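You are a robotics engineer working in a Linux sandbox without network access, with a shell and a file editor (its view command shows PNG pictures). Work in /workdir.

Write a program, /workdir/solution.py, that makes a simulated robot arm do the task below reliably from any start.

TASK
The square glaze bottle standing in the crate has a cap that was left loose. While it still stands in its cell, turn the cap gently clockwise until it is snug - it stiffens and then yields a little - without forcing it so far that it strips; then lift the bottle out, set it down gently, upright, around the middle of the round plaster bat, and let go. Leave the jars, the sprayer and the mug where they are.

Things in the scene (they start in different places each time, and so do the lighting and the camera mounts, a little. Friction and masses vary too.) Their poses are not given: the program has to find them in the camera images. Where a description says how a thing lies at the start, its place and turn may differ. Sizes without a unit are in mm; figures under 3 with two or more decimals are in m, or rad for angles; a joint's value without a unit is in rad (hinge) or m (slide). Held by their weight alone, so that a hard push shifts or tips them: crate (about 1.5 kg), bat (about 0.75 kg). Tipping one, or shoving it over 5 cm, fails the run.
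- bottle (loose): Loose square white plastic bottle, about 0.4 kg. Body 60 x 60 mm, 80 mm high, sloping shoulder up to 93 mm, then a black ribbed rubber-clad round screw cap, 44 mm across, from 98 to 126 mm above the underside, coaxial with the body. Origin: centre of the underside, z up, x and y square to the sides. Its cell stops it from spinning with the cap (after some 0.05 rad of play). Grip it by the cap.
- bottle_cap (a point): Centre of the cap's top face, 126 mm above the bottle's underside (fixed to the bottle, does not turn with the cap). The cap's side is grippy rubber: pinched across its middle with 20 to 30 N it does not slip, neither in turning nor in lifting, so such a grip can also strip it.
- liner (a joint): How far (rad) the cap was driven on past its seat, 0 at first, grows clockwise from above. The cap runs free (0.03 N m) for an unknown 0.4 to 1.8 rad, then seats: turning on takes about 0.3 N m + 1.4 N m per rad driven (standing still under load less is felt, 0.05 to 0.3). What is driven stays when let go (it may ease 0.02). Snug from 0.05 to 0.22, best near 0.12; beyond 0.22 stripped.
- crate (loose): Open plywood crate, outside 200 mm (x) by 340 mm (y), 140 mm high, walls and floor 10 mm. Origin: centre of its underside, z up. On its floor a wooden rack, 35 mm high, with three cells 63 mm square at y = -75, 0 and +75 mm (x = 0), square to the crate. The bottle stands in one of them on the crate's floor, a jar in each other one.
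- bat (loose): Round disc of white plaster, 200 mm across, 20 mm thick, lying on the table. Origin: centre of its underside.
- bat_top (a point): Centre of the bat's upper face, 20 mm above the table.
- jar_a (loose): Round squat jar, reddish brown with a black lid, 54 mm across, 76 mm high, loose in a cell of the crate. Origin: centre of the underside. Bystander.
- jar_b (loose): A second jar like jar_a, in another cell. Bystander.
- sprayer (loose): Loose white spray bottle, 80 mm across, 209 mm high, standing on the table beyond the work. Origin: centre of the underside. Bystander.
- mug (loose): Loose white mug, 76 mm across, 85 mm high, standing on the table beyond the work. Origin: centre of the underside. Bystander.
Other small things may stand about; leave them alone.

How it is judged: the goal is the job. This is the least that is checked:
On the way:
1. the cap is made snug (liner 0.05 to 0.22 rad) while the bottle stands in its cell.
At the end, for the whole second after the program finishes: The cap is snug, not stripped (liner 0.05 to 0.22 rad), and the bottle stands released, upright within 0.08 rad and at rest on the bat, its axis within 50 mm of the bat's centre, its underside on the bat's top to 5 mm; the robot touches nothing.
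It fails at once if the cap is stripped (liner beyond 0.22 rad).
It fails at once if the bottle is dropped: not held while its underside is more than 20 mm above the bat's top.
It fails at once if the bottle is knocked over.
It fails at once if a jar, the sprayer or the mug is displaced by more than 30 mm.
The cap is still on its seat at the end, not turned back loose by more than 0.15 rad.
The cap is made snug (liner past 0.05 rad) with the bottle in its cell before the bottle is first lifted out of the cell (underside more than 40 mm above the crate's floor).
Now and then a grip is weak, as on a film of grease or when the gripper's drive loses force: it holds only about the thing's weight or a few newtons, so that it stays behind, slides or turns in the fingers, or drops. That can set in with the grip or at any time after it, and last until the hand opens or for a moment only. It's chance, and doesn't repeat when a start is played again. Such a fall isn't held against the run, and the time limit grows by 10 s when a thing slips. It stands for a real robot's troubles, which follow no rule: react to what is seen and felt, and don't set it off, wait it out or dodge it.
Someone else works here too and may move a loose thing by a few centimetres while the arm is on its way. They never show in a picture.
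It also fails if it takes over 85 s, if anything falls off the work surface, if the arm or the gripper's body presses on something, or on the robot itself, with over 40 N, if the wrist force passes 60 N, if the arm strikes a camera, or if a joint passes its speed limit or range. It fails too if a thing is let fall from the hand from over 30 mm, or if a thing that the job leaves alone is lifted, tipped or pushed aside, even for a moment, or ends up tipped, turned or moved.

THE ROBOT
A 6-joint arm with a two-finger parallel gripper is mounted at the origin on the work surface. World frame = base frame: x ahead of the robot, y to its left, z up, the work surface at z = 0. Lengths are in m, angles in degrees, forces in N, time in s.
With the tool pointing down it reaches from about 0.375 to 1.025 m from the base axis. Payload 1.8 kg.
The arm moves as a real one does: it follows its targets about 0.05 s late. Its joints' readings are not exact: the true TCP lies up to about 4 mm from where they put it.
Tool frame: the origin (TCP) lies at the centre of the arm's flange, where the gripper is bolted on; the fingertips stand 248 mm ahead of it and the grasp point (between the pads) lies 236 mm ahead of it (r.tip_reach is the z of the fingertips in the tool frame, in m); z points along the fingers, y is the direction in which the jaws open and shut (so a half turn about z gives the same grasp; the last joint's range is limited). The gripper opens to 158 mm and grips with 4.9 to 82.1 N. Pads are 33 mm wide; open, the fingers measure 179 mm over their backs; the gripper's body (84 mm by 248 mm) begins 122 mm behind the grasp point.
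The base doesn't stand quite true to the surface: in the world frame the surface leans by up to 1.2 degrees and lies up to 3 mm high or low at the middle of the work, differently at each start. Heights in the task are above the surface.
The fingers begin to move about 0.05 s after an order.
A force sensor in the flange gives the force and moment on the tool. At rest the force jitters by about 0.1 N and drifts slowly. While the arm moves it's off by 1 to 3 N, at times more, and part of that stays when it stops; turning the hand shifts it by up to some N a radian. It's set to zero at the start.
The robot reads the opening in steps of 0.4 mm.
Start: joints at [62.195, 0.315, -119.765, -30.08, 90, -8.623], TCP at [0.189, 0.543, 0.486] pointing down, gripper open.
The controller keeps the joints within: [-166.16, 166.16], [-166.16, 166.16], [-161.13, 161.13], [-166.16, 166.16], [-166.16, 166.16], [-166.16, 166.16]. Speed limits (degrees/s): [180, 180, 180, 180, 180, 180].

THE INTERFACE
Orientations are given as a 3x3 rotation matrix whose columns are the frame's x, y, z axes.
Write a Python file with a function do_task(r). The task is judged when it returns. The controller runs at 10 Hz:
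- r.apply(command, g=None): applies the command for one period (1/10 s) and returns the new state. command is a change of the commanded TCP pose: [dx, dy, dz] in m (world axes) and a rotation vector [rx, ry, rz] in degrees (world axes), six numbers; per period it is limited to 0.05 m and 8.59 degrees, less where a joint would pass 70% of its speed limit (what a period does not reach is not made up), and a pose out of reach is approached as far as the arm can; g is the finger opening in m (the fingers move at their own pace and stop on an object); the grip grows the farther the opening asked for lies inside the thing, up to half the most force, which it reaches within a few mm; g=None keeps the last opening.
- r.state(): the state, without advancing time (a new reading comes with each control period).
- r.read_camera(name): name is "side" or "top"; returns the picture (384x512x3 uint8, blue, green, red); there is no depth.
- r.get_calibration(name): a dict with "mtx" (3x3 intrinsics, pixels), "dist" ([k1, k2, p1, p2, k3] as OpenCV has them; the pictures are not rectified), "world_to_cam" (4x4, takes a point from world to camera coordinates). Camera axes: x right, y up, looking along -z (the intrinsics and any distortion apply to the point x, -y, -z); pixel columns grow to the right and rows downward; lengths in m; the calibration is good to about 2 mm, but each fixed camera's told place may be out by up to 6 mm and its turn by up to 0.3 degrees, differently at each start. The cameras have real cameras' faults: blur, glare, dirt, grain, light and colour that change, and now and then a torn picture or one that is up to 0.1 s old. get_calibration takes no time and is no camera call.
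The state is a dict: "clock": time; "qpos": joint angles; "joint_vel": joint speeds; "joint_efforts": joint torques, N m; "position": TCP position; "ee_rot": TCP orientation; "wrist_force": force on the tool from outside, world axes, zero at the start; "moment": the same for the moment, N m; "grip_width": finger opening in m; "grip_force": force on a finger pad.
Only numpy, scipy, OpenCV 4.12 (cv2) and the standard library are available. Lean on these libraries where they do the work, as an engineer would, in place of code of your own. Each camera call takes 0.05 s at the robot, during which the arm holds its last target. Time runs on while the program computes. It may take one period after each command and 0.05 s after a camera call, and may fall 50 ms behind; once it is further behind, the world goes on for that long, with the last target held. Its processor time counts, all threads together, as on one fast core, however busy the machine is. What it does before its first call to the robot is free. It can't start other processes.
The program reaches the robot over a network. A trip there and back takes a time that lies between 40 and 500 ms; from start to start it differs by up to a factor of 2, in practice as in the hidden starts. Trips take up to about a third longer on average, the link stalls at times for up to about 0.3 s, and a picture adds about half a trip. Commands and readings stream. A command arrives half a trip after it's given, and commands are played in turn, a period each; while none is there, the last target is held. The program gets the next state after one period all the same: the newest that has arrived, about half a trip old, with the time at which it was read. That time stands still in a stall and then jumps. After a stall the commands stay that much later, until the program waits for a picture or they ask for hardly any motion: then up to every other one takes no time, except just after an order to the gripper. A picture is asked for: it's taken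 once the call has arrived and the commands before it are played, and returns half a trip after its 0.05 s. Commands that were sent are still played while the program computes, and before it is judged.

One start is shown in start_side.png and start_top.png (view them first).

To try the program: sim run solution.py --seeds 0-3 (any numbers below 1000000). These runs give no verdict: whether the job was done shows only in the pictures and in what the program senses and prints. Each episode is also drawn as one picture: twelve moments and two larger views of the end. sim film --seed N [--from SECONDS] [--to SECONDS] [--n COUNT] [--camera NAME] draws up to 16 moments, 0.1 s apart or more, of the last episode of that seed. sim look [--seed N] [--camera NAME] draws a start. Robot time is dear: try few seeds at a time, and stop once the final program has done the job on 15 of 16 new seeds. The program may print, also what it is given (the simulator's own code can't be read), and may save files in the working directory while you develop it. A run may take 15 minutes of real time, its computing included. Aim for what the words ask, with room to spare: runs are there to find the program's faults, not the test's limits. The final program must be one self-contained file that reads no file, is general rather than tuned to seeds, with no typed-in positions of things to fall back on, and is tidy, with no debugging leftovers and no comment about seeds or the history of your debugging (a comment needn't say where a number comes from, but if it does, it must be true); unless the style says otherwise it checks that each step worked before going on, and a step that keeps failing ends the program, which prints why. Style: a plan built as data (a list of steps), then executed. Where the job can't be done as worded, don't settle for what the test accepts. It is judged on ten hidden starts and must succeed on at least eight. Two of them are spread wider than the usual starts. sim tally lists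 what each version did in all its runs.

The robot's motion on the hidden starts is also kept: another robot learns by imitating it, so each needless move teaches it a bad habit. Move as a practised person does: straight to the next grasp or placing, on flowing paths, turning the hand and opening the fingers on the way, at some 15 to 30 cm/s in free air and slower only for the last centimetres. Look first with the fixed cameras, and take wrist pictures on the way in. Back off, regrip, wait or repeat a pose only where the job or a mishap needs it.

View /workdir/start_side.png

View /workdir/start_top.png

```bash
cd /workdir; ls -la; sim --help; sim run --help; sim look --help; nproc; python3 -c "import cv2,scipy,sys;print(cv2.__version__,scipy.__version__,sys.version)"
```

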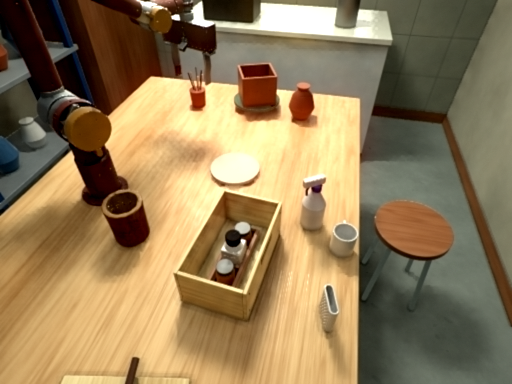

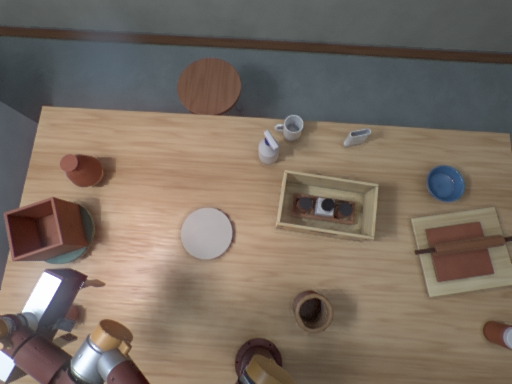

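```text
total 484
drwxr-xr-x  3 agent agent   4096 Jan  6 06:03 .
drwxr-xr-x 23 root  root    4096 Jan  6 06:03 ..
drwxr-xr-x  2 agent agent   4096 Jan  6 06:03 pics
-rw-r--r--  1 agent agent 255612 Jan  1  1970 start_side.png
-rw-r--r--  1 agent agent 223656 Jan  1  1970 start_top.png
usage: sim [-h] {run,look,film,tally} ...

positional arguments:
  {run,look,film,tally}

options:
  -h, --help            show this help message and exit
usage: sim run [-h] [--seeds SEEDS] [--film] program

positional arguments:
  program

options:
  -h, --help     show this help message and exit
  --seeds SEEDS
  --film
usage: sim look [-h] [--seed SEED] [--camera CAMERA]

options:
  -h, --help       show this help message and exit
  --seed SEED
  --camera CAMERA
4
4.12.0 1.16.1 3.13.15 (main, Aug  5 2026, 12:25:43) [GCC 15.3.0]
```

```bash
cd /workdir; for s in 0 1 2 3; do sim look --seed $s; done; ls -la pics; sim film --help; sim tally
```

```text
picture: /workdir/pics/look_1.png
picture: /workdir/pics/look_2.png
picture: /workdir/pics/look_3.png
picture: /workdir/pics/look_4.png
total 956
drwxr-xr-x 2 agent agent   4096 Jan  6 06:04 .
drwxr-xr-x 3 agent agent   4096 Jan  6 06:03 ..
-rw-r--r-- 1 agent agent 248396 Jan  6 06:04 look_1.png
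-rw-r--r-- 1 agent agent 245946 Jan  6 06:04 look_2.png
-rw-r--r-- 1 agent agent 239354 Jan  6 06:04 look_3.png
-rw-r--r-- 1 agent agent 228991 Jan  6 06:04 look_4.png
usage: sim film [-h] [--seed SEED] [--from START] [--to STOP] [--n N]
                [--camera CAMERA]

options:
  -h, --help       show this help message and exit
  --seed SEED
  --from START
  --to STOP
  --n N
  --camera CAMERA
no runs yet
```

```bash
cd /workdir; for s in 0 1 2 3 4 5 6 7; do sim look --seed $s --camera top; done; for s in 4 5 6 7; do sim look --seed $s --camera side; done
cat > mont.py <<'E'
import cv2,sys,numpy as np
out=sys.argv[1];n=int(sys.argv[2]);ims=[cv2.imread(f) for f in sys.argv[3:]]
while len(ims)%n: ims.append(ims[0]*0)
cv2.imwrite(out,np.vstack([np.hstack(ims[i:i+n]) for i in range(0,len(ims),n)]))
E
python3 -c "
import cv2;print(cv2.imread('pics/look_1.png').shape,cv2.imread('pics/look_5.png').shape)"
python3 mont.py m_top.png 3 pics/look_{5..12}.png; python3 mont.py m_side.png 3 pics/look_{1..4}.png pics/look_{13..16}.png
```

View /workdir/m_top.png

View /workdir/m_side.png

```text
picture: /workdir/pics/look_5.png
picture: /workdir/pics/look_6.png
picture: /workdir/pics/look_7.png
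picture: /workdir/pics/look_8.png
picture: /workdir/pics/look_9.png
picture: /workdir/pics/look_10.png
picture: /workdir/pics/look_11.png
picture: /workdir/pics/look_12.png
picture: /workdir/pics/look_13.png
picture: /workdir/pics/look_14.png
picture: /workdir/pics/look_15.png
picture: /workdir/pics/look_16.png
(384, 512, 3) (384, 512, 3)
```

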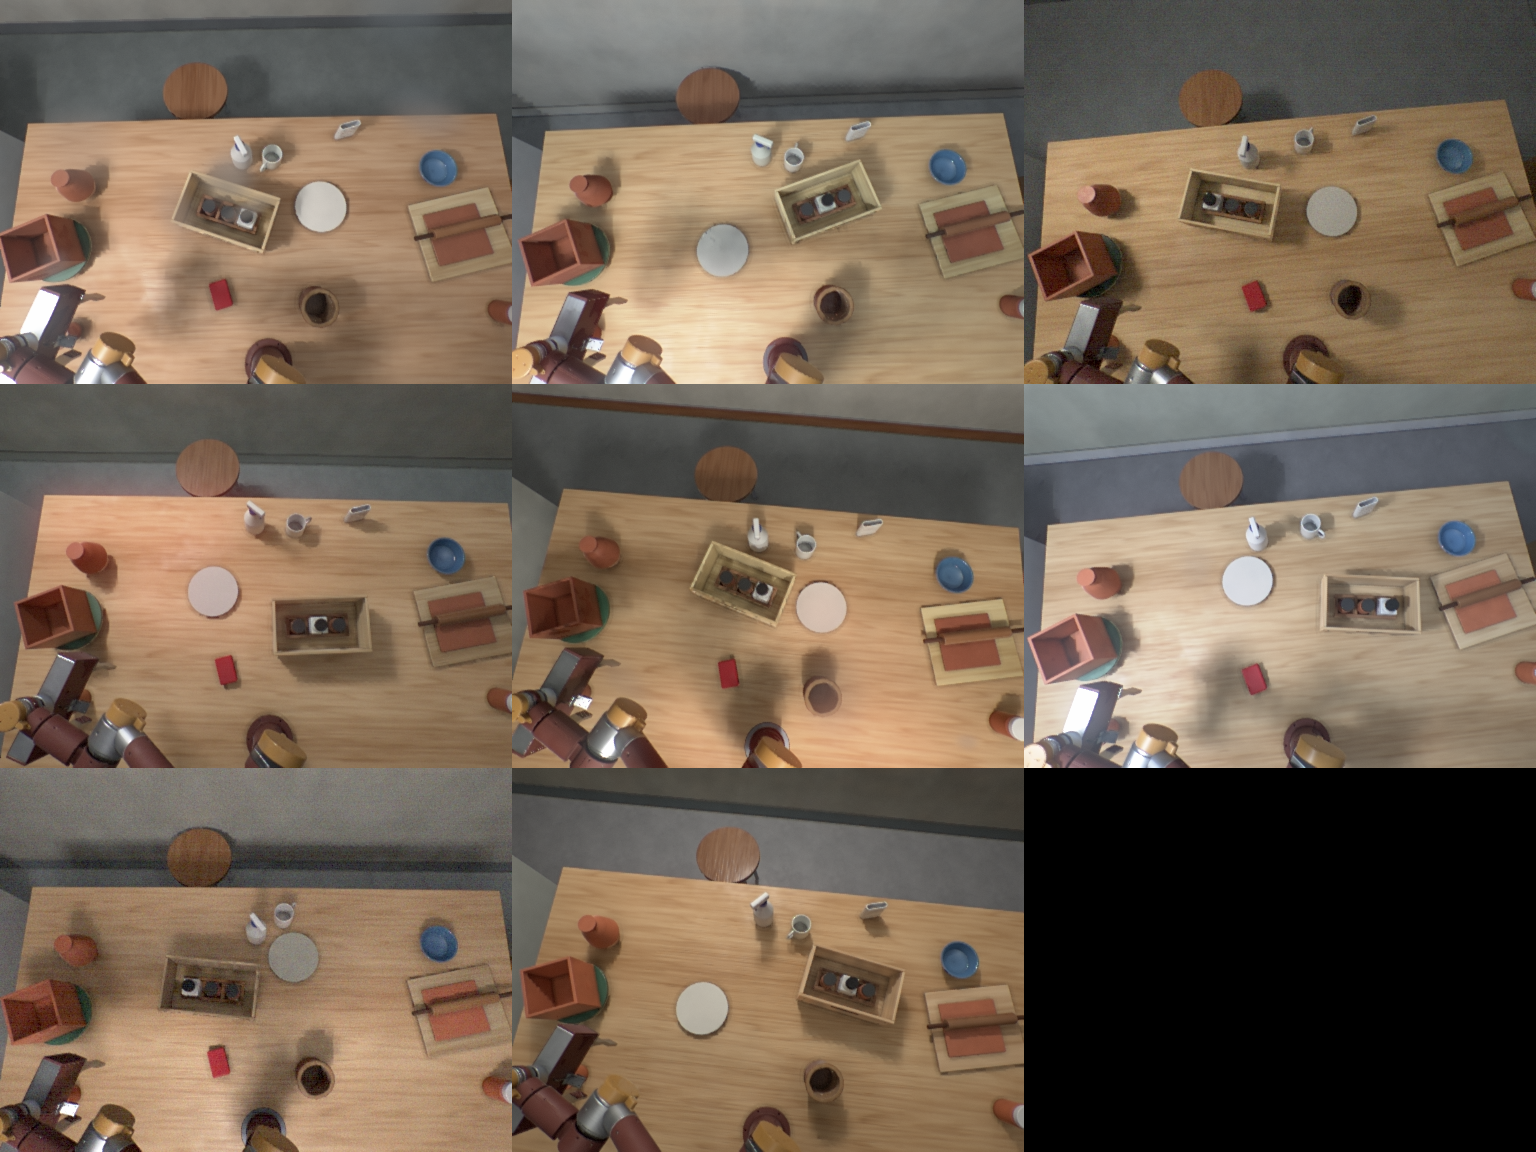

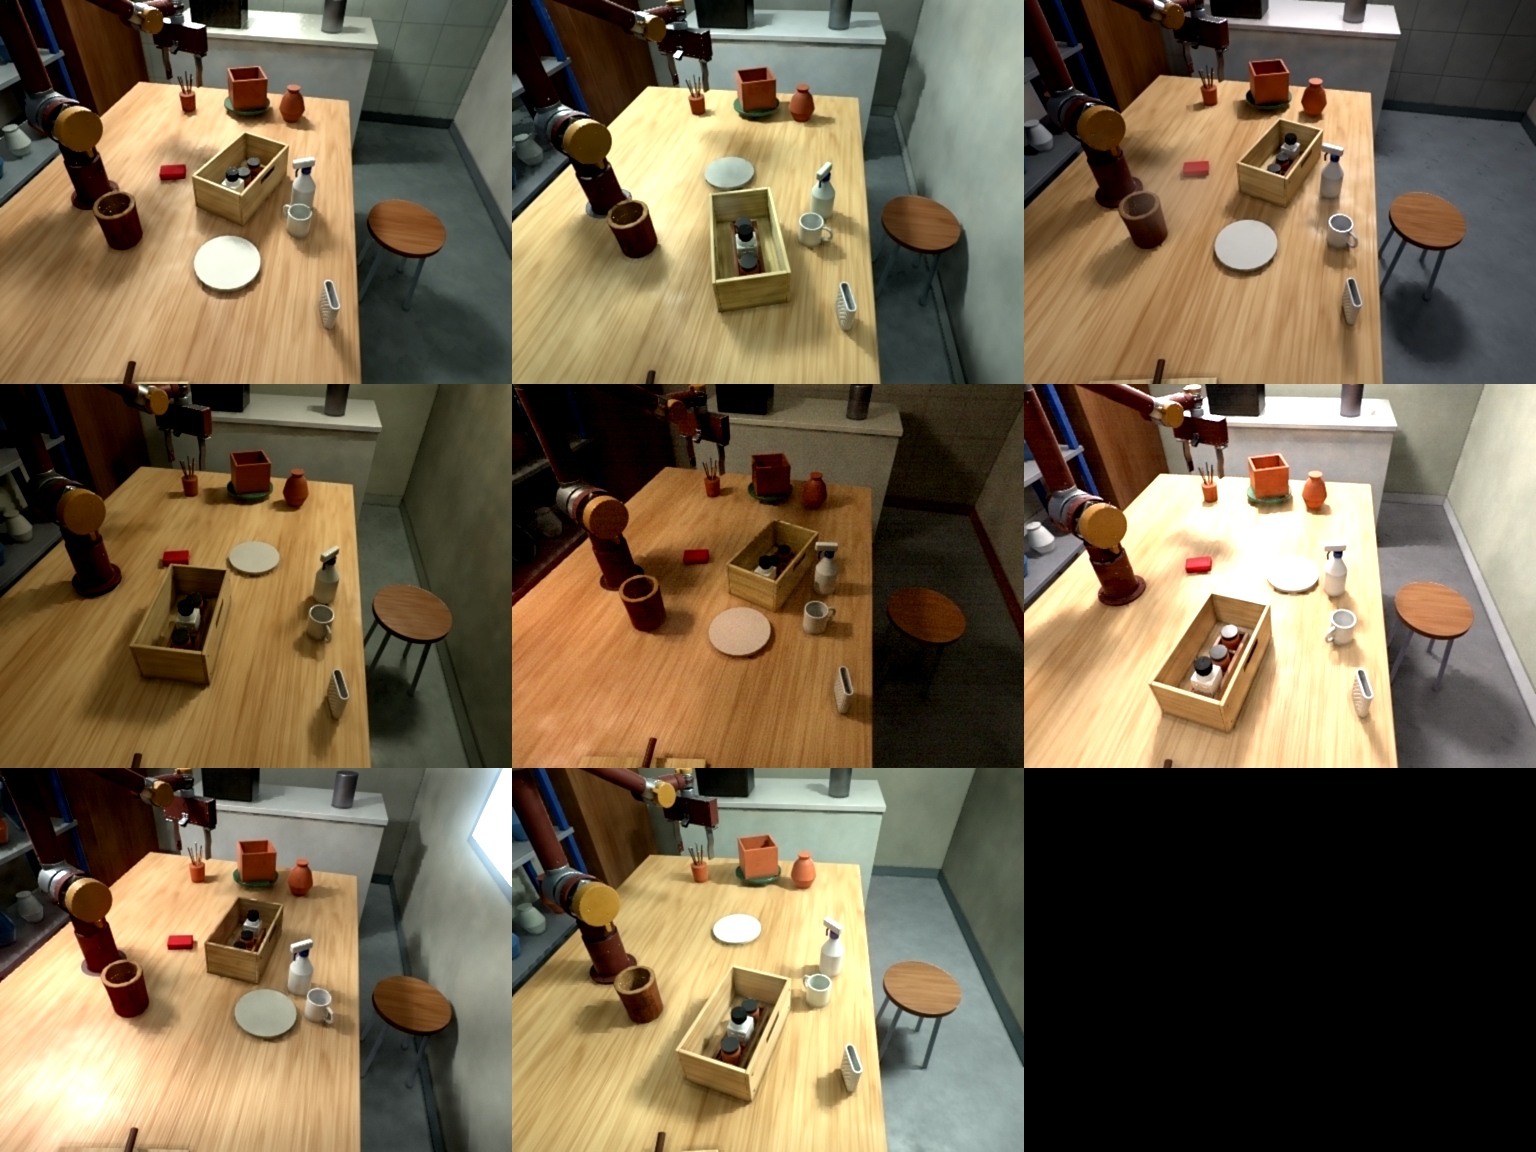

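```bash
cd /workdir; mkdir -p data; cat > grab.py <<'E'
import numpy as np, pickle, os, time
def do_task(r):
    d={'cal':{n:r.get_calibration(n) for n in('top','side')},'s':r.state(),'im':{'top':[],'side':[]}}
    ts=[]
    for k in range(2):
        for n in('top','side'):
            d['im'][n].append(r.read_camera(n)); ts.append(r.state()['clock'])
    print(ts, [a for a in dir(r) if not a.startswith('_')], r.tip_reach)
    i=len(os.listdir('/workdir/data'))
    pickle.dump(d,open('/workdir/data/g_%d.pkl'%time.time_ns(),'wb'))
    if i==0: print(d['cal'],d['s'])
E
time sim run grab.py --seeds 0-5; ls data
```

```text
seed 0: ran (2.05 s)
  peaks (forces smoothed over 0.04 s; joint_speed as a share of its limit): {'wrist_N': 0.09, 'joint_speed': 0.0}
  printed:
    [0.1333, 0.3583, 0.5417, 0.7] ['PlanningError', 'apply', 'get_calibration', 'read_camera', 'state', 'tip_reach'] 0.2479
seed 1: ran (1.94 s)
  peaks (forces smoothed over 0.04 s; joint_speed as a share of its limit): {'wrist_N': 0.71, 'joint_speed': 0.0}
  printed:
    [0.1167, 0.2917, 0.4583, 0.6083] ['PlanningError', 'apply', 'get_calibration', 'read_camera', 'state', 'tip_reach'] 0.2479
seed 2: ran (2.07 s)
  peaks (forces smoothed over 0.04 s; joint_speed as a share of its limit): {'wrist_N': 0.1, 'joint_speed': 0.0}
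  printed:
    [0.2167, 0.3833, 0.5667, 0.725] ['PlanningError', 'apply', 'get_calibration', 'read_camera', 'state', 'tip_reach'] 0.2479
seed 3: ran (1.96 s)
  peaks (forces smoothed over 0.04 s; joint_speed as a share of its limit): {'wrist_N': 0.68, 'joint_speed': 0.0}
  printed:
    [0.125, 0.3, 0.4667, 0.625] ['PlanningError', 'apply', 'get_calibration', 'read_camera', 'state', 'tip_reach'] 0.2479
    {'top': {'mtx': array([[313.32 ,   0.   , 261.556],
           [  0.   , 312.928, 193.364],
           [  0.   ,   0.   ,   1.   ]]), 'dist': array([-0.05285,  0.06207,  0.00023,  0.00036, -0.02104]), 'world_to_cam': array([[ 0.02320006, -0.99966741, -0.01126211,  0.02415567],
           [ 0.9786589 ,  0.02040891,  0.20447549, -0.59490508],
           [-0.20417764, -0.01576561,  0.9788069 , -1.14275007],
           [ 0.        ,  0.        ,  0.        ,  1.        ]])}, 'side': {'mtx': array([[341.26933333,   0.        , 255.5       ],
           [  0.        , 341.26933333, 191.5       ],
           [  0.        ,   0.        ,   1.        ]]), 'dist': array([-0.05,  0.06,  0.  ,  0.  ,  0.  ]), 'world_to_cam': array([[ 0.98335358,  0.17964257,  0.02728151, -0.58839603],
           [-0.13862617,  0.64466032,  0.75179509, -0.00571948],
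           [ 0.11746709, -0.74306232,  0.6588322 , -1.24491426],
           [ 0.        ,  0.        ,  0.        ,  1.        ]])}} {'clock': 0.0, 'qpos': array([  62.18339582,    0.32075292, -120.3006603 ,  -29.71993603,
             89.99399547,   -8.62309583]), 'joint_vel': array([-0.32905712,  0.44118988, -0.4225855 ,  0.39231369, -0.34266256,
           -0.02223135]), 'joint_efforts': array([ 5.22414761e-01, -3.91200773e+01,  2.32967429e+01, -5.29278947e+00,
            3.14061127e-02, -8.56204321e-04]), 'position': array([0.18767238, 0.54047751, 0.47982324]), 'ee_rot': array([[ 0.32870243,  0.94440572, -0.00724905],
           [ 0.94430517, -0.32877462, -0.01396397],
           [-0.01557096, -0.00225532, -0.99987622]]), 'wrist_force': array([0., 0., 0.]), 'moment': array([-0.00539947,  0.00084571,  0.00411615]), 'grip_force': 0.0, 'grip_width': 0.15773399999999999}
seed 4: ran (1.97 s)
  peaks (forces smoothed over 0.04 s; joint_speed as a share of its limit): {'wrist_N': 0.71, 'joint_speed': 0.0}
  printed:
    [0.1333, 0.2917, 0.45, 0.625] ['PlanningError', 'apply', 'get_calibration', 'read_camera', 'state', 'tip_reach'] 0.2479
seed 5: ran (2.07 s)
  peaks (forces smoothed over 0.04 s; joint_speed as a share of its limit): {'wrist_N': 0.24, 'joint_speed': 0.0}
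  printed:
    [0.1083, 0.4667, 0.5917, 0.7417] ['PlanningError', 'apply', 'get_calibration', 'read_camera', 'state', 'tip_reach'] 0.2479
6 run
g_1799215532635199575.pkl
g_1799215532828114192.pkl
g_1799215532929806157.pkl
g_1799215533699124121.pkl
g_1799215540803338025.pkl
g_1799215541562119976.pkl

real	0m18.539s
user	0m0.067s
sys	0m0.016s
```

```bash
cd /workdir; sed -i '/print(ts/d;/if i==0/d' grab.py; sim run grab.py --seeds 6-23 | grep -c ran
cat > show.py <<'E'
import pickle,glob,cv2,numpy as np
from scipy.spatial.transform import Rotation as R
D=[pickle.load(open(f,'rb')) for f in sorted(glob.glob('data/g_*.pkl'))]
for d in D:
    print(*[np.linalg.inv(d['cal'][n]['world_to_cam'])[:3,3].round(3) for n in ('top','side')], d['s']['position'].round(4), d['s']['moment'].round(3))
def rect(d,n,z):
    c=d['cal'][n];xs=np.arange(.95,.2,-.002);ys=np.arange(.55,-.55,-.002)
    X,Y=np.meshgrid(xs,ys,indexing='ij');P=np.stack([X,Y,X*0+z],-1).reshape(-1,3)
    q=(P@c['world_to_cam'][:3,:3].T+c['world_to_cam'][:3,3])*[1,-1,-1]
    uv=cv2.projectPoints(q,np.zeros(3),np.zeros(3),c['mtx'],c['dist'])[0].reshape(*X.shape,2).astype('f4')
    return cv2.remap(d['im'][n][0],uv,None,cv2.INTER_CUBIC)
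cv2.imwrite('a.png',np.hstack([np.vstack([rect(d,n,.14) for d in D[6:10]]) for n in('top','side')]))
cv2.imwrite('b.png',np.vstack([np.hstack([d['im']['top'][0][100:300,120:440] for d in D[i:i+4]]) for i in range(0,24,4)]))
E
python3 show.py
```

View /workdir/a.png

View /workdir/b.png

```text
18
[0.348 0.018 1.24 ] [ 0.724 -0.816  0.841] [0.1877 0.5405 0.4798] [-0.005  0.001  0.004]
[0.355 0.024 1.248] [ 0.754 -0.829  0.87 ] [0.1887 0.5427 0.4849] [-0.     0.001  0.001]
[3.660e-01 1.000e-03 1.223e+00] [ 0.762 -0.844  0.837] [0.1887 0.5427 0.485 ] [-0.    -0.001  0.   ]
[0.368 0.026 1.246] [ 0.775 -0.819  0.858] [0.1874 0.5405 0.4798] [0.007 0.005 0.003]
[0.365 0.017 1.249] [ 0.786 -0.845  0.878] [0.1874 0.5405 0.4797] [ 0.001 -0.002  0.008]
[0.36  0.015 1.231] [ 0.743 -0.837  0.848] [0.1891 0.5435 0.4821] [-0.008 -0.003 -0.001]
[0.404 0.006 1.239] [ 0.774 -0.836  0.855] [0.1886 0.5427 0.485 ] [ 0.001 -0.005  0.004]
[ 0.335 -0.004  1.223] [ 0.735 -0.852  0.853] [0.1876 0.5405 0.4798] [ 0.006 -0.002 -0.006]
[0.376 0.033 1.248] [ 0.786 -0.812  0.87 ] [0.1886 0.5427 0.4849] [ 0.001 -0.003 -0.003]
[0.388 0.035 1.24 ] [ 0.781 -0.831  0.884] [0.1887 0.5427 0.485 ] [-0.006  0.002  0.001]
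[0.402 0.008 1.255] [ 0.788 -0.821  0.875] [0.1874 0.5405 0.4798] [-0.006  0.004  0.003]
[0.346 0.025 1.247] [ 0.761 -0.831  0.891] [0.1876 0.5405 0.4798] [ 0.004 -0.007 -0.006]
[0.351 0.046 1.232] [ 0.733 -0.809  0.889] [0.1876 0.5405 0.4798] [-0.007 -0.011 -0.008]
[0.398 0.015 1.25 ] [ 0.759 -0.834  0.869] [0.1875 0.5405 0.4798] [ 0.    -0.002 -0.006]
[0.368 0.034 1.237] [ 0.744 -0.831  0.87 ] [0.1891 0.5435 0.4821] [0.003 0.001 0.002]
[0.352 0.01  1.243] [ 0.753 -0.836  0.86 ] [0.1876 0.5405 0.4798] [ 0.     0.004 -0.003]
[0.362 0.014 1.247] [ 0.781 -0.839  0.858] [0.1891 0.5435 0.4821] [-0.003 -0.002 -0.001]
[0.381 0.018 1.232] [ 0.753 -0.856  0.836] [0.1876 0.5405 0.4798] [-0.002  0.003 -0.   ]
[0.348 0.004 1.241] [ 0.735 -0.827  0.879] [0.1888 0.5427 0.485 ] [0.002 0.002 0.001]
[0.367 0.005 1.239] [ 0.751 -0.842  0.86 ] [0.1876 0.5405 0.4798] [0.001 0.    0.011]
[0.366 0.058 1.245] [ 0.74  -0.834  0.868] [0.1876 0.5405 0.4798] [-0.007  0.002  0.001]
[0.402 0.053 1.236] [ 0.769 -0.813  0.869] [0.1874 0.5405 0.4797] [-0.001  0.001 -0.005]
[0.363 0.02  1.219] [ 0.765 -0.829  0.868] [0.1875 0.5405 0.4798] [-0.003  0.002 -0.004]
[0.362 0.041 1.255] [ 0.74  -0.829  0.887] [0.1876 0.5405 0.4798] [-0.003 -0.003  0.001]
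```

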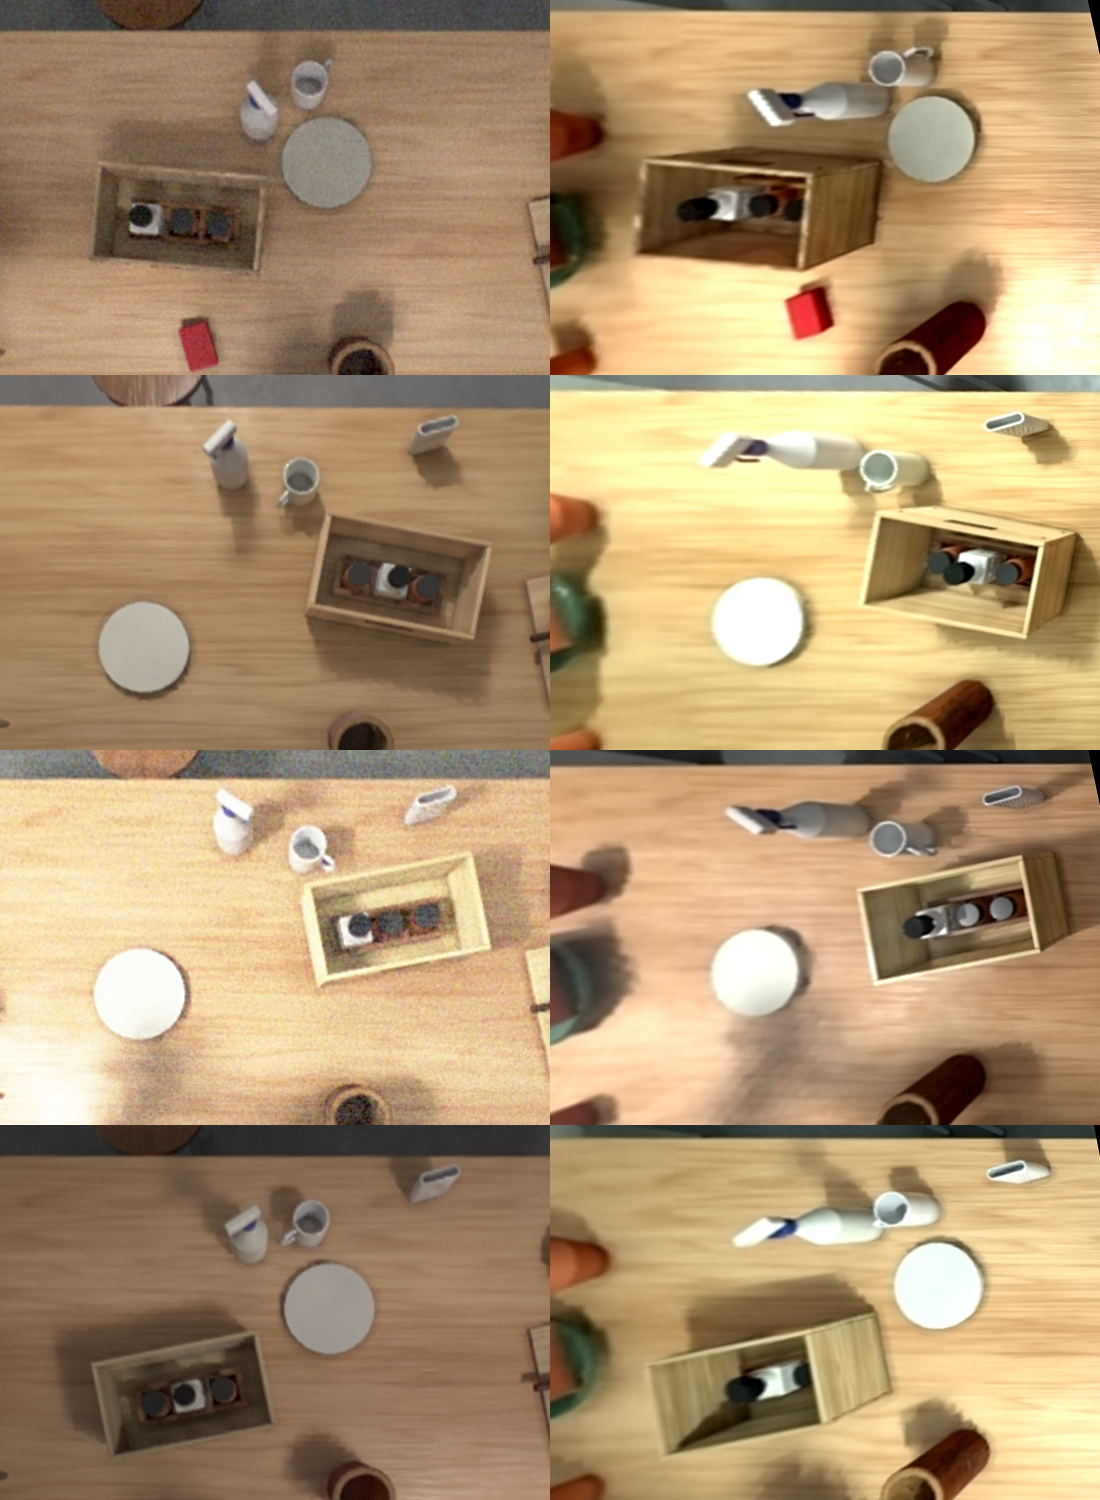

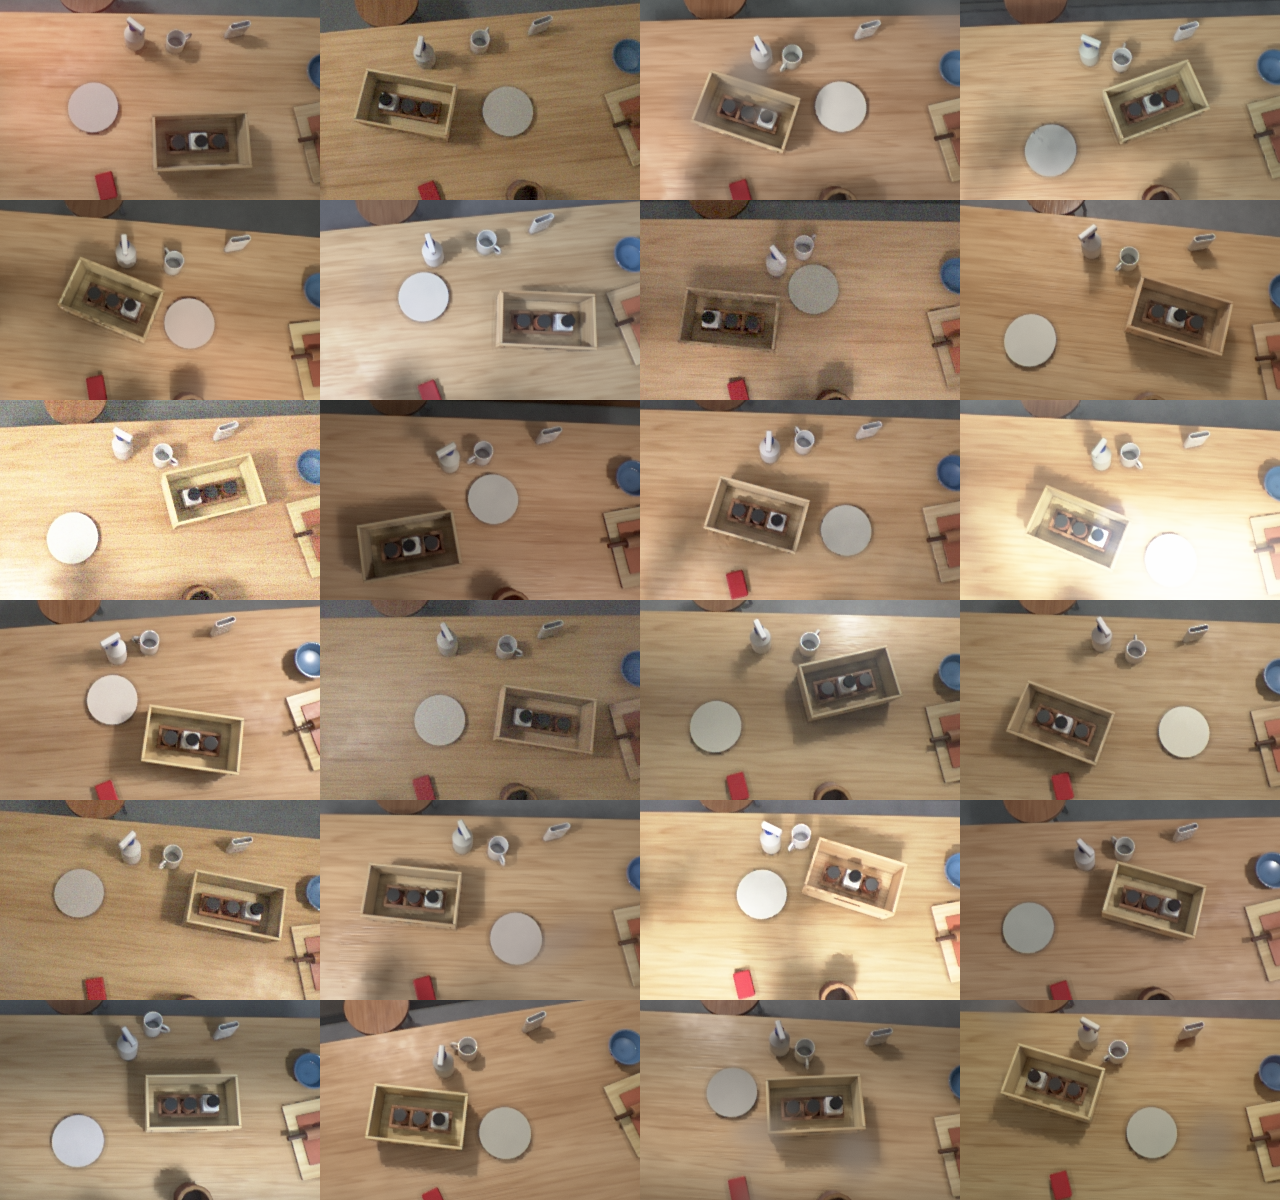

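```bash
cd /workdir; cat > vis.py <<'E'
import cv2
import numpy as np
from scipy.spatial.transform import Rotation

cv2.setNumThreads(1)

# Sizes from the task description, in m.
CRATE_HALF = np.array([0.100, 0.170])
CRATE_HEIGHT = 0.140
CRATE_WALL = 0.010
CELL_OFFSETS = (-0.075, 0.0, 0.075)
BAT_RADIUS = 0.100
BAT_HEIGHT = 0.020
BODY_HALF = 0.030
BODY_HEIGHT = 0.080
CAP_RADIUS = 0.022
CAP_BOTTOM = 0.098
CAP_TOP = 0.126


def turn2(angle):
    c, s = np.cos(angle), np.sin(angle)
    return np.array([[c, -s], [s, c]])


class Grid:
    """A raster on a level plane: columns run along world x, rows along world y."""

    def __init__(self, centre, half, step):
        self.step = step
        count = np.round(np.broadcast_to(half, 2) / step).astype(int)
        self.size = tuple(int(n) for n in 2 * count + 1)
        self.origin = np.asarray(centre, float) - count * step

    def points(self):
        u, v = np.meshgrid(np.arange(self.size[0]), np.arange(self.size[1]))
        return self.origin + self.step * np.dstack([u, v])

    def peak(self, score):
        """Value and world position of the best cell of a score map."""
        _, value, _, cell = cv2.minMaxLoc(score)
        return value, self.origin + self.step * np.array(cell)


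class View:
    """One picture with its calibration."""

    def __init__(self, picture, calibration):
        self.picture = picture.astype(np.float32)
        self.mtx = np.asarray(calibration["mtx"], float)
        self.dist = np.asarray(calibration["dist"], float)
        world_to_cam = np.asarray(calibration["world_to_cam"], float)
        self.eye = np.linalg.inv(world_to_cam)[:3, 3]
        self.extrinsic = np.diag([1.0, -1.0, -1.0]) @ world_to_cam[:3]

    def flatten(self, grid, z):
        """The picture as it falls on the plane at height z."""
        to_world = np.array([[grid.step, 0, grid.origin[0]], [0, grid.step, grid.origin[1]], [0, 0, z], [0, 0, 1]])
        maps = cv2.initUndistortRectifyMap(self.mtx, self.dist, np.linalg.inv(self.extrinsic @ to_world),
                                           np.eye(3), grid.size, cv2.CV_32FC1)
        return cv2.remap(self.picture, *maps, cv2.INTER_LINEAR, borderMode=cv2.BORDER_REPLICATE)

    def cast(self, xy, height, z):
        """Where points at the given height appear on the plane at height z."""
        return self.eye[:2] + (xy - self.eye[:2]) * (self.eye[2] - z) / (self.eye[2] - height)


def gradient(image, sigma):
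    smooth = cv2.GaussianBlur(image, (0, 0), sigma)
    return cv2.Sobel(smooth, -1, 1, 0, scale=0.125), cv2.Sobel(smooth, -1, 0, 1, scale=0.125)


def edge_field(flat):
    """Edge directions as double angles, of length near 1 on any clear edge, light or dark."""
    gx, gy = gradient(np.log(np.maximum(flat, 0) + 20), 0.8)
    channels = np.ones((1, 3), np.float32)
    xx, yy, xy = (cv2.transform(p, channels) for p in (gx * gx, gy * gy, gx * gy))
    power = xx + yy
    power += 6 * np.median(power[::3, ::3]) + 1e-4
    return np.dstack([(xx - yy) / power, 2 * xy / power])


def match(field, points, weights, step):
    """Correlate a field with a sparse template: offsets in m and a weight per channel for each."""
    cells = points / step
    half = int(np.abs(cells).max()) + 2
    kernel = np.zeros((2 * half + 1, 2 * half + 1, weights.shape[1]), np.float32)
    corner = np.floor(cells).astype(int)
    for offset in ((0, 0), (0, 1), (1, 0), (1, 1)):
        cell = corner + offset
        share = np.prod(1 - np.abs(cells - cell), axis=1, keepdims=True)
        np.add.at(kernel, (cell[:, 1] + half, cell[:, 0] + half), share * weights / len(points))
    return sum(cv2.filter2D(field[..., c], -1, kernel[..., c], borderType=cv2.BORDER_CONSTANT)
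               for c in range(weights.shape[1]))


def double_angle(angles):
    return np.column_stack([np.cos(2 * angles), np.sin(2 * angles)])


def rim_outline(yaw):
    """Points and edge directions of the inner and outer edge of the crate's rim."""
    points, normals = [], []
    for half in (CRATE_HALF, CRATE_HALF - CRATE_WALL):
        for axis in (0, 1):
            along = np.linspace(-1, 1, 60) * half[1 - axis]
            for side in (-1, 1):
                edge = np.column_stack([np.full(60, side * half[axis]), along])
                points.append(edge[:, ::-1] if axis else edge)
                normals.append(np.full(60, yaw + axis * np.pi / 2))
    return np.vstack(points) @ turn2(yaw).T, double_angle(np.concatenate(normals))


def find_crate(views, grid, yaws):
    """Best (score, centre, yaw) of the crate's rim."""
    field = np.mean([edge_field(v.flatten(grid, CRATE_HEIGHT)) for v in views], axis=0)
    fits = [(*grid.peak(match(field, *rim_outline(yaw), grid.step)), yaw) for yaw in yaws]
    return max(fits, key=lambda fit: fit[0])


def find_bat(views, grid):
    """Best (score, centre) of a round edge of the bat's size around something whiter than the table."""
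    angles = np.linspace(0, 2 * np.pi, 120, endpoint=False)
    ring = np.column_stack([np.cos(angles), np.sin(angles)])
    score = 0
    for view in views:
        flat = view.flatten(grid, BAT_HEIGHT)
        edges = match(edge_field(flat), BAT_RADIUS * ring, double_angle(angles), grid.step)
        blue, _, red = cv2.split(np.log(cv2.GaussianBlur(flat, (0, 0), 1.0) + 20))
        white = np.minimum(blue - red, 0)[..., None]
        whiter = match(white, np.vstack([0.85 * ring, 1.2 * ring]) * BAT_RADIUS,
                       np.repeat([[2.0], [-2.0]], len(ring), axis=0), grid.step)
        score = score + cv2.GaussianBlur(edges, (0, 0), 1.0) + np.clip(whiter, -0.2, 0.2)
    return grid.peak(score / len(views))


def silhouette(view, xy, rings, z):
    """Evenly spaced points and outward normals of a convex solid's outline on the plane z, relative to xy.

    rings is a list of (outline about xy, height)."""
    cast = np.vstack([view.cast(xy + ring, height, z) - xy for ring, height in rings])
    hull = cv2.convexHull(cast.astype(np.float32))[:, 0].astype(float)
    hull = np.vstack([hull, hull[:1]])
    run = np.r_[0, np.cumsum(np.linalg.norm(np.diff(hull, axis=0), axis=1))]
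    spots = np.linspace(0, run[-1], 80, endpoint=False)
    points = np.column_stack([np.interp(spots, run, hull[:, i]) for i in (0, 1)])
    along = np.roll(points, -1, axis=0) - np.roll(points, 1, axis=0)
    return points, along[:, ::-1] * [1, -1] / np.linalg.norm(along, axis=1, keepdims=True)


def find_cap(view, guess, yaw, base, reach, step=0.001):
    """Best (score, xy) within reach of guess of a black cap on a white body standing at height base."""
    z = base + CAP_TOP
    grid = Grid(guess, reach + 0.08, step)
    blue = np.log(view.flatten(grid, z)[..., 0] + 20)
    slope = np.dstack(gradient(blue, 0.0012 / step)) * (0.004 / step)
    slope /= np.sqrt(1 + np.sum(slope ** 2, axis=2, keepdims=True) / 0.4 ** 2) * 0.4
    angles = np.linspace(0, 2 * np.pi, 32, endpoint=False)
    ring = CAP_RADIUS * np.column_stack([np.cos(angles), np.sin(angles)])
    square = BODY_HALF * np.array([[1, 1], [1, -1], [-1, -1], [-1, 1]]) @ turn2(yaw).T
    cap, cap_out = silhouette(view, guess, [(ring, z), (ring, base + CAP_BOTTOM)], z)
    body, body_out = silhouette(view, guess, [(square, base + BODY_HEIGHT), (square, base + 0.6 * BODY_HEIGHT)], z)
    cap_contour = (1000 * cap).astype(np.float32)
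    shown = np.array([cv2.pointPolygonTest(cap_contour, 1000 * p, True) < -3 for p in body])
    score = match(slope, np.vstack([cap, body[shown]]), np.vstack([cap_out, -0.7 * body_out[shown]]), step)
    score[np.linalg.norm(grid.points() - guess, axis=2) > reach] = -1
    return grid.peak(score)
E
cat > t1.py <<'E'
import pickle,glob,time
from vis import *
D=[pickle.load(open(f,'rb')) for f in sorted(glob.glob('data/g_*.pkl'))]
tiles=[]
for i,d in enumerate(D):
    V=[View(d['im'][n][0],d['cal'][n]) for n in('top','side')]
    t=time.time()
    G=Grid((.58,0),(.36,.62),.006)
    s,c,y=find_crate(V,G,np.radians(np.arange(-90,90,4)))
    t1=time.time()
    per=[find_crate([v],Grid(c,.22,.003),y+np.radians(np.arange(-3,3.1,1))) for v in V]
    t2=time.time()
    b=find_bat(V,Grid((.58,0),(.36,.62),.005));t3=time.time()
    print(i,'%.2f'%s,c.round(3),round(np.degrees(y)),[(round(p[0],2),((p[1]-c)*1000).round(),round(np.degrees(p[2]))) for p in per],'bat %.2f'%b[0],b[1].round(3),np.round([t1-t,t2-t1,t3-t2],2))
    res=[[find_cap(v,p[1]+turn2(p[2])@[0,o],p[2],.01,.012) for o in CELL_OFFSETS] for v,p in zip(V,per)]
    sc=np.array([[x[0] for x in r] for r in res]);k=sc.sum(0).argmax()
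    print('    ',sc.round(2).tolist(),k,[((res[j][k][1]-per[j][1]-turn2(per[j][2])@[0,CELL_OFFSETS[k]])*1000).round() for j in(0,1)],'side-top',((res[1][k][1]-res[0][k][1])*1000).round(),round(time.time()-t3,2))
    tt=[]
    for j in(0,1):
        g=Grid(res[j][k][1],.08,.001);f=V[j].flatten(g,.136).astype('u1');cv2.circle(f,(80,80),22,(0,255,0),1);tt.append(f)
    g=Grid(b[1],.16,.002);f=V[0].flatten(g,.02).astype('u1');cv2.circle(f,(80,80),50,(0,255,0),1);tt.append(f)
    tiles.append(np.hstack(tt))
cv2.imwrite('a.png',np.vstack([np.hstack(tiles[i:i+3]) for i in range(0,24,3)]))
E
python3 t1.py
```

View /workdir/a.png

```text
0 0.62 [ 0.412 -0.18 ] 2 [(0.61, array([0., 6.]), 3), (0.57, array([12., -0.]), 3)] bat 0.87 [0.55 0.23] [0.62 0.23 0.06]
     [[0.06, 0.52, 0.1], [0.16, 0.33, 0.04]] 1 [array([ 4., -2.]), array([-0., -4.])] side-top [ 8. -8.] 0.19
1 0.67 [0.592 0.216] -18 [(0.6, array([0., 3.]), -17), (0.72, array([0., 6.]), -16)] bat 0.97 [ 0.54  -0.165] [0.46 0.19 0.05]
     [[0.07, 0.11, 0.44], [0.06, 0.11, 0.51]] 2 [array([-0.,  1.]), array([1., 4.])] side-top [-0.  6.] 0.18
2 0.67 [0.544 0.132] -18 [(0.64, array([0., 9.]), -20), (0.79, array([-6.,  6.]), -20)] bat 0.99 [ 0.565 -0.22 ] [0.46 0.18 0.05]
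     [[0.43, 0.06, 0.05], [0.42, 0.1, 0.11]] 0 [array([ 4., -4.]), array([2., 2.])] side-top [-8.  3.] 0.21
3 0.61 [ 0.58  -0.174] 18 [(0.72, array([-12.,   6.]), 18), (0.71, array([-3., -6.]), 18)] bat 0.78 [0.41  0.225] [0.45 0.17 0.04]
     [[0.05, 0.41, 0.09], [0.04, 0.53, 0.07]] 1 [array([ 0., -1.]), array([ 0., -2.])] side-top [  9. -13.] 0.13
4 0.59 [0.586 0.144] -18 [(0.57, array([-3., -3.]), -17), (0.6, array([-9., -6.]), -17)] bat 0.90 [ 0.525 -0.165] [0.44 0.18 0.04]
     [[0.52, 0.05, 0.1], [0.38, 0.04, 0.08]] 0 [array([-2.,  3.]), array([1., 4.])] side-top [-3. -2.] 0.14
5 0.68 [ 0.472 -0.282] -10 [(0.61, array([-6., -3.]), -9), (0.72, array([-3., -6.]), -8)] bat 0.75 [0.62  0.165] [0.47 0.19 0.05]
     [[0.45, 0.13, 0.12], [0.51, 0.07, 0.06]] 0 [array([1., 8.]), array([0., 3.])] side-top [ 3. -8.] 0.14
6 0.62 [0.52  0.198] -6 [(0.54, array([-6., -3.]), -5), (0.71, array([0., 6.]), -5)] bat 0.86 [ 0.655 -0.11 ] [0.43 0.18 0.05]
     [[0.09, 0.09, 0.57], [0.01, -0.0, 0.45]] 2 [array([0., 3.]), array([-1.,  5.])] side-top [ 5. 11.] 0.16
7 0.68 [ 0.544 -0.252] -10 [(0.7, array([9., 3.]), -11), (0.66, array([9., 0.]), -11)] bat 0.95 [0.415 0.295] [0.47 0.18 0.04]
     [[0.04, 0.45, 0.07], [0.08, 0.52, 0.05]] 1 [array([-3., -2.]), array([-3.,  0.])] side-top [ 0. -1.] 0.15
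8 0.66 [ 0.616 -0.252] 10 [(0.54, array([3., 3.]), 11), (0.72, array([-6.,  6.]), 11)] bat 0.82 [0.47  0.295] [0.47 0.19 0.05]
     [[0.12, 0.07, 0.45], [0.17, 0.14, 0.49]] 2 [array([-2.,  4.]), array([-2.,  1.])] side-top [-9.  0.] 0.15
9 0.64 [0.412 0.186] 10 [(0.58, array([ 0., -3.]), 11), (0.58, array([ 0., -6.]), 12)] bat 1.00 [ 0.605 -0.125] [0.46 0.18 0.05]
     [[0.13, 0.57, 0.06], [-0.02, 0.33, 0.01]] 1 [array([-1.,  0.]), array([-0.,  6.])] side-top [1. 3.] 0.16
10 0.65 [0.502 0.102] -14 [(0.73, array([ 3., -3.]), -14), (0.77, array([-3.,  3.]), -15)] bat 0.89 [ 0.46  -0.245] [0.47 0.18 0.04]
     [[0.61, 0.09, 0.06], [0.31, 0.03, 0.01]] 0 [array([0., 0.]), array([0., 4.])] side-top [-7. 10.] 0.17
11 0.58 [0.472 0.114] -18 [(0.53, array([0., 0.]), -19), (0.6, array([ 0., -6.]), -19)] bat 0.55 [ 0.38 -0.25] [0.47 0.2  0.05]
     [[0.31, 0.08, 0.08], [0.42, 0.04, 0.13]] 0 [array([-4., -4.]), array([2., 3.])] side-top [6. 1.] 0.16
12 0.66 [ 0.418 -0.144] -14 [(0.77, array([ 0., -3.]), -13), (0.69, array([-3., -9.]), -13)] bat 0.96 [0.605 0.13 ] [0.43 0.18 0.05]
     [[0.09, 0.55, 0.1], [0.11, 0.54, 0.07]] 1 [array([1., 1.]), array([-0.,  3.])] side-top [-4. -4.] 0.15
13 0.73 [ 0.502 -0.282] -10 [(0.61, array([6., 6.]), -10), (0.77, array([-3., -0.]), -9)] bat 0.87 [0.515 0.115] [0.46 0.2  0.05]
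     [[0.06, 0.09, 0.48], [0.09, 0.03, 0.55]] 2 [array([-3.,  0.]), array([-3.,  1.])] side-top [-10.  -5.] 0.15
14 0.64 [ 0.628 -0.228] 14 [(0.67, array([6., 0.]), 15), (0.58, array([ 9., -9.]), 15)] bat 0.83 [0.47 0.26] [0.46 0.21 0.05]
     [[0.02, 0.37, 0.04], [0.15, 0.48, 0.07]] 1 [array([ 0., -2.]), array([-3.,  1.])] side-top [ 0. -6.] 0.15
15 0.58 [0.478 0.174] -18 [(0.74, array([0., 3.]), -18), (0.66, array([ 0., -3.]), -18)] bat 0.97 [ 0.47 -0.29] [0.49 0.2  0.05]
     [[0.06, 0.54, 0.05], [0.05, 0.37, 0.02]] 1 [array([-1.,  0.]), array([-1.,  3.])] side-top [ 0. -3.] 0.16
16 0.63 [ 0.604 -0.312] -6 [(0.74, array([-3., -6.]), -6), (0.72, array([ 3., -3.]), -6)] bat 0.94 [0.615 0.28 ] [0.5  0.19 0.05]
     [[0.37, 0.1, 0.1], [0.59, 0.07, 0.09]] 0 [array([ 1., -3.]), array([0., 0.])] side-top [5. 6.] 0.15
17 0.71 [0.586 0.216] -6 [(0.69, array([-3.,  3.]), -5), (0.72, array([ 0., -3.]), -5)] bat 0.75 [ 0.44  -0.175] [0.52 0.19 0.05]
     [[0.54, 0.08, 0.03], [0.42, 0.01, 0.07]] 0 [array([-0.,  1.]), array([-0.,  3.])] side-top [ 3. -4.] 0.17
18 0.67 [ 0.652 -0.234] -18 [(0.61, array([3., 0.]), -17), (0.71, array([-6.,  3.]), -17)] bat 0.83 [0.595 0.12 ] [0.51 0.19 0.05]
     [[0.06, 0.52, 0.02], [0.11, 0.52, 0.09]] 1 [array([-6.,  2.]), array([3., 1.])] side-top [0. 2.] 0.15
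19 0.59 [ 0.586 -0.18 ] -18 [(0.67, array([0., 3.]), -18), (0.73, array([ 0., -6.]), -17)] bat 0.96 [0.51 0.3 ] [0.47 0.18 0.03]
     [[0.45, 0.06, 0.09], [0.57, 0.04, 0.05]] 0 [array([1., 1.]), array([-1., -0.])] side-top [ -1. -10.] 0.14
20 0.68 [ 0.568 -0.174] 2 [(0.69, array([-9., -6.]), 1), (0.69, array([-6., -6.]), 1)] bat 0.90 [0.425 0.24 ] [0.46 0.19 0.05]
     [[0.49, 0.08, 0.04], [0.59, 0.02, 0.05]] 0 [array([ 3., -4.]), array([ 2., -2.])] side-top [2. 2.] 0.15
21 0.66 [0.562 0.174] -18 [(0.75, array([6., 6.]), -17), (0.68, array([-3., -9.]), -17)] bat 0.96 [ 0.455 -0.135] [0.45 0.17 0.04]
     [[0.57, 0.05, 0.04], [0.45, 0.12, 0.09]] 0 [array([-3., -2.]), array([-1.,  2.])] side-top [ -7. -11.] 0.16
22 0.68 [ 0.562 -0.09 ] 6 [(0.65, array([6., 6.]), 6), (0.58, array([6., 3.]), 6)] bat 0.67 [0.615 0.23 ] [0.5  0.2  0.05]
     [[0.5, 0.08, 0.06], [0.53, 0.13, 0.07]] 0 [array([-2., -4.]), array([-2.,  4.])] side-top [0. 5.] 0.16
23 0.64 [0.616 0.198] -14 [(0.72, array([9., 0.]), -16), (0.66, array([3., 0.]), -15)] bat 0.99 [ 0.45 -0.18] [0.46 0.18 0.04]
     [[0.05, 0.07, 0.46], [0.12, 0.05, 0.53]] 2 [array([-2.,  2.]), array([-3., -2.])] side-top [-8. -4.] 0.16
```

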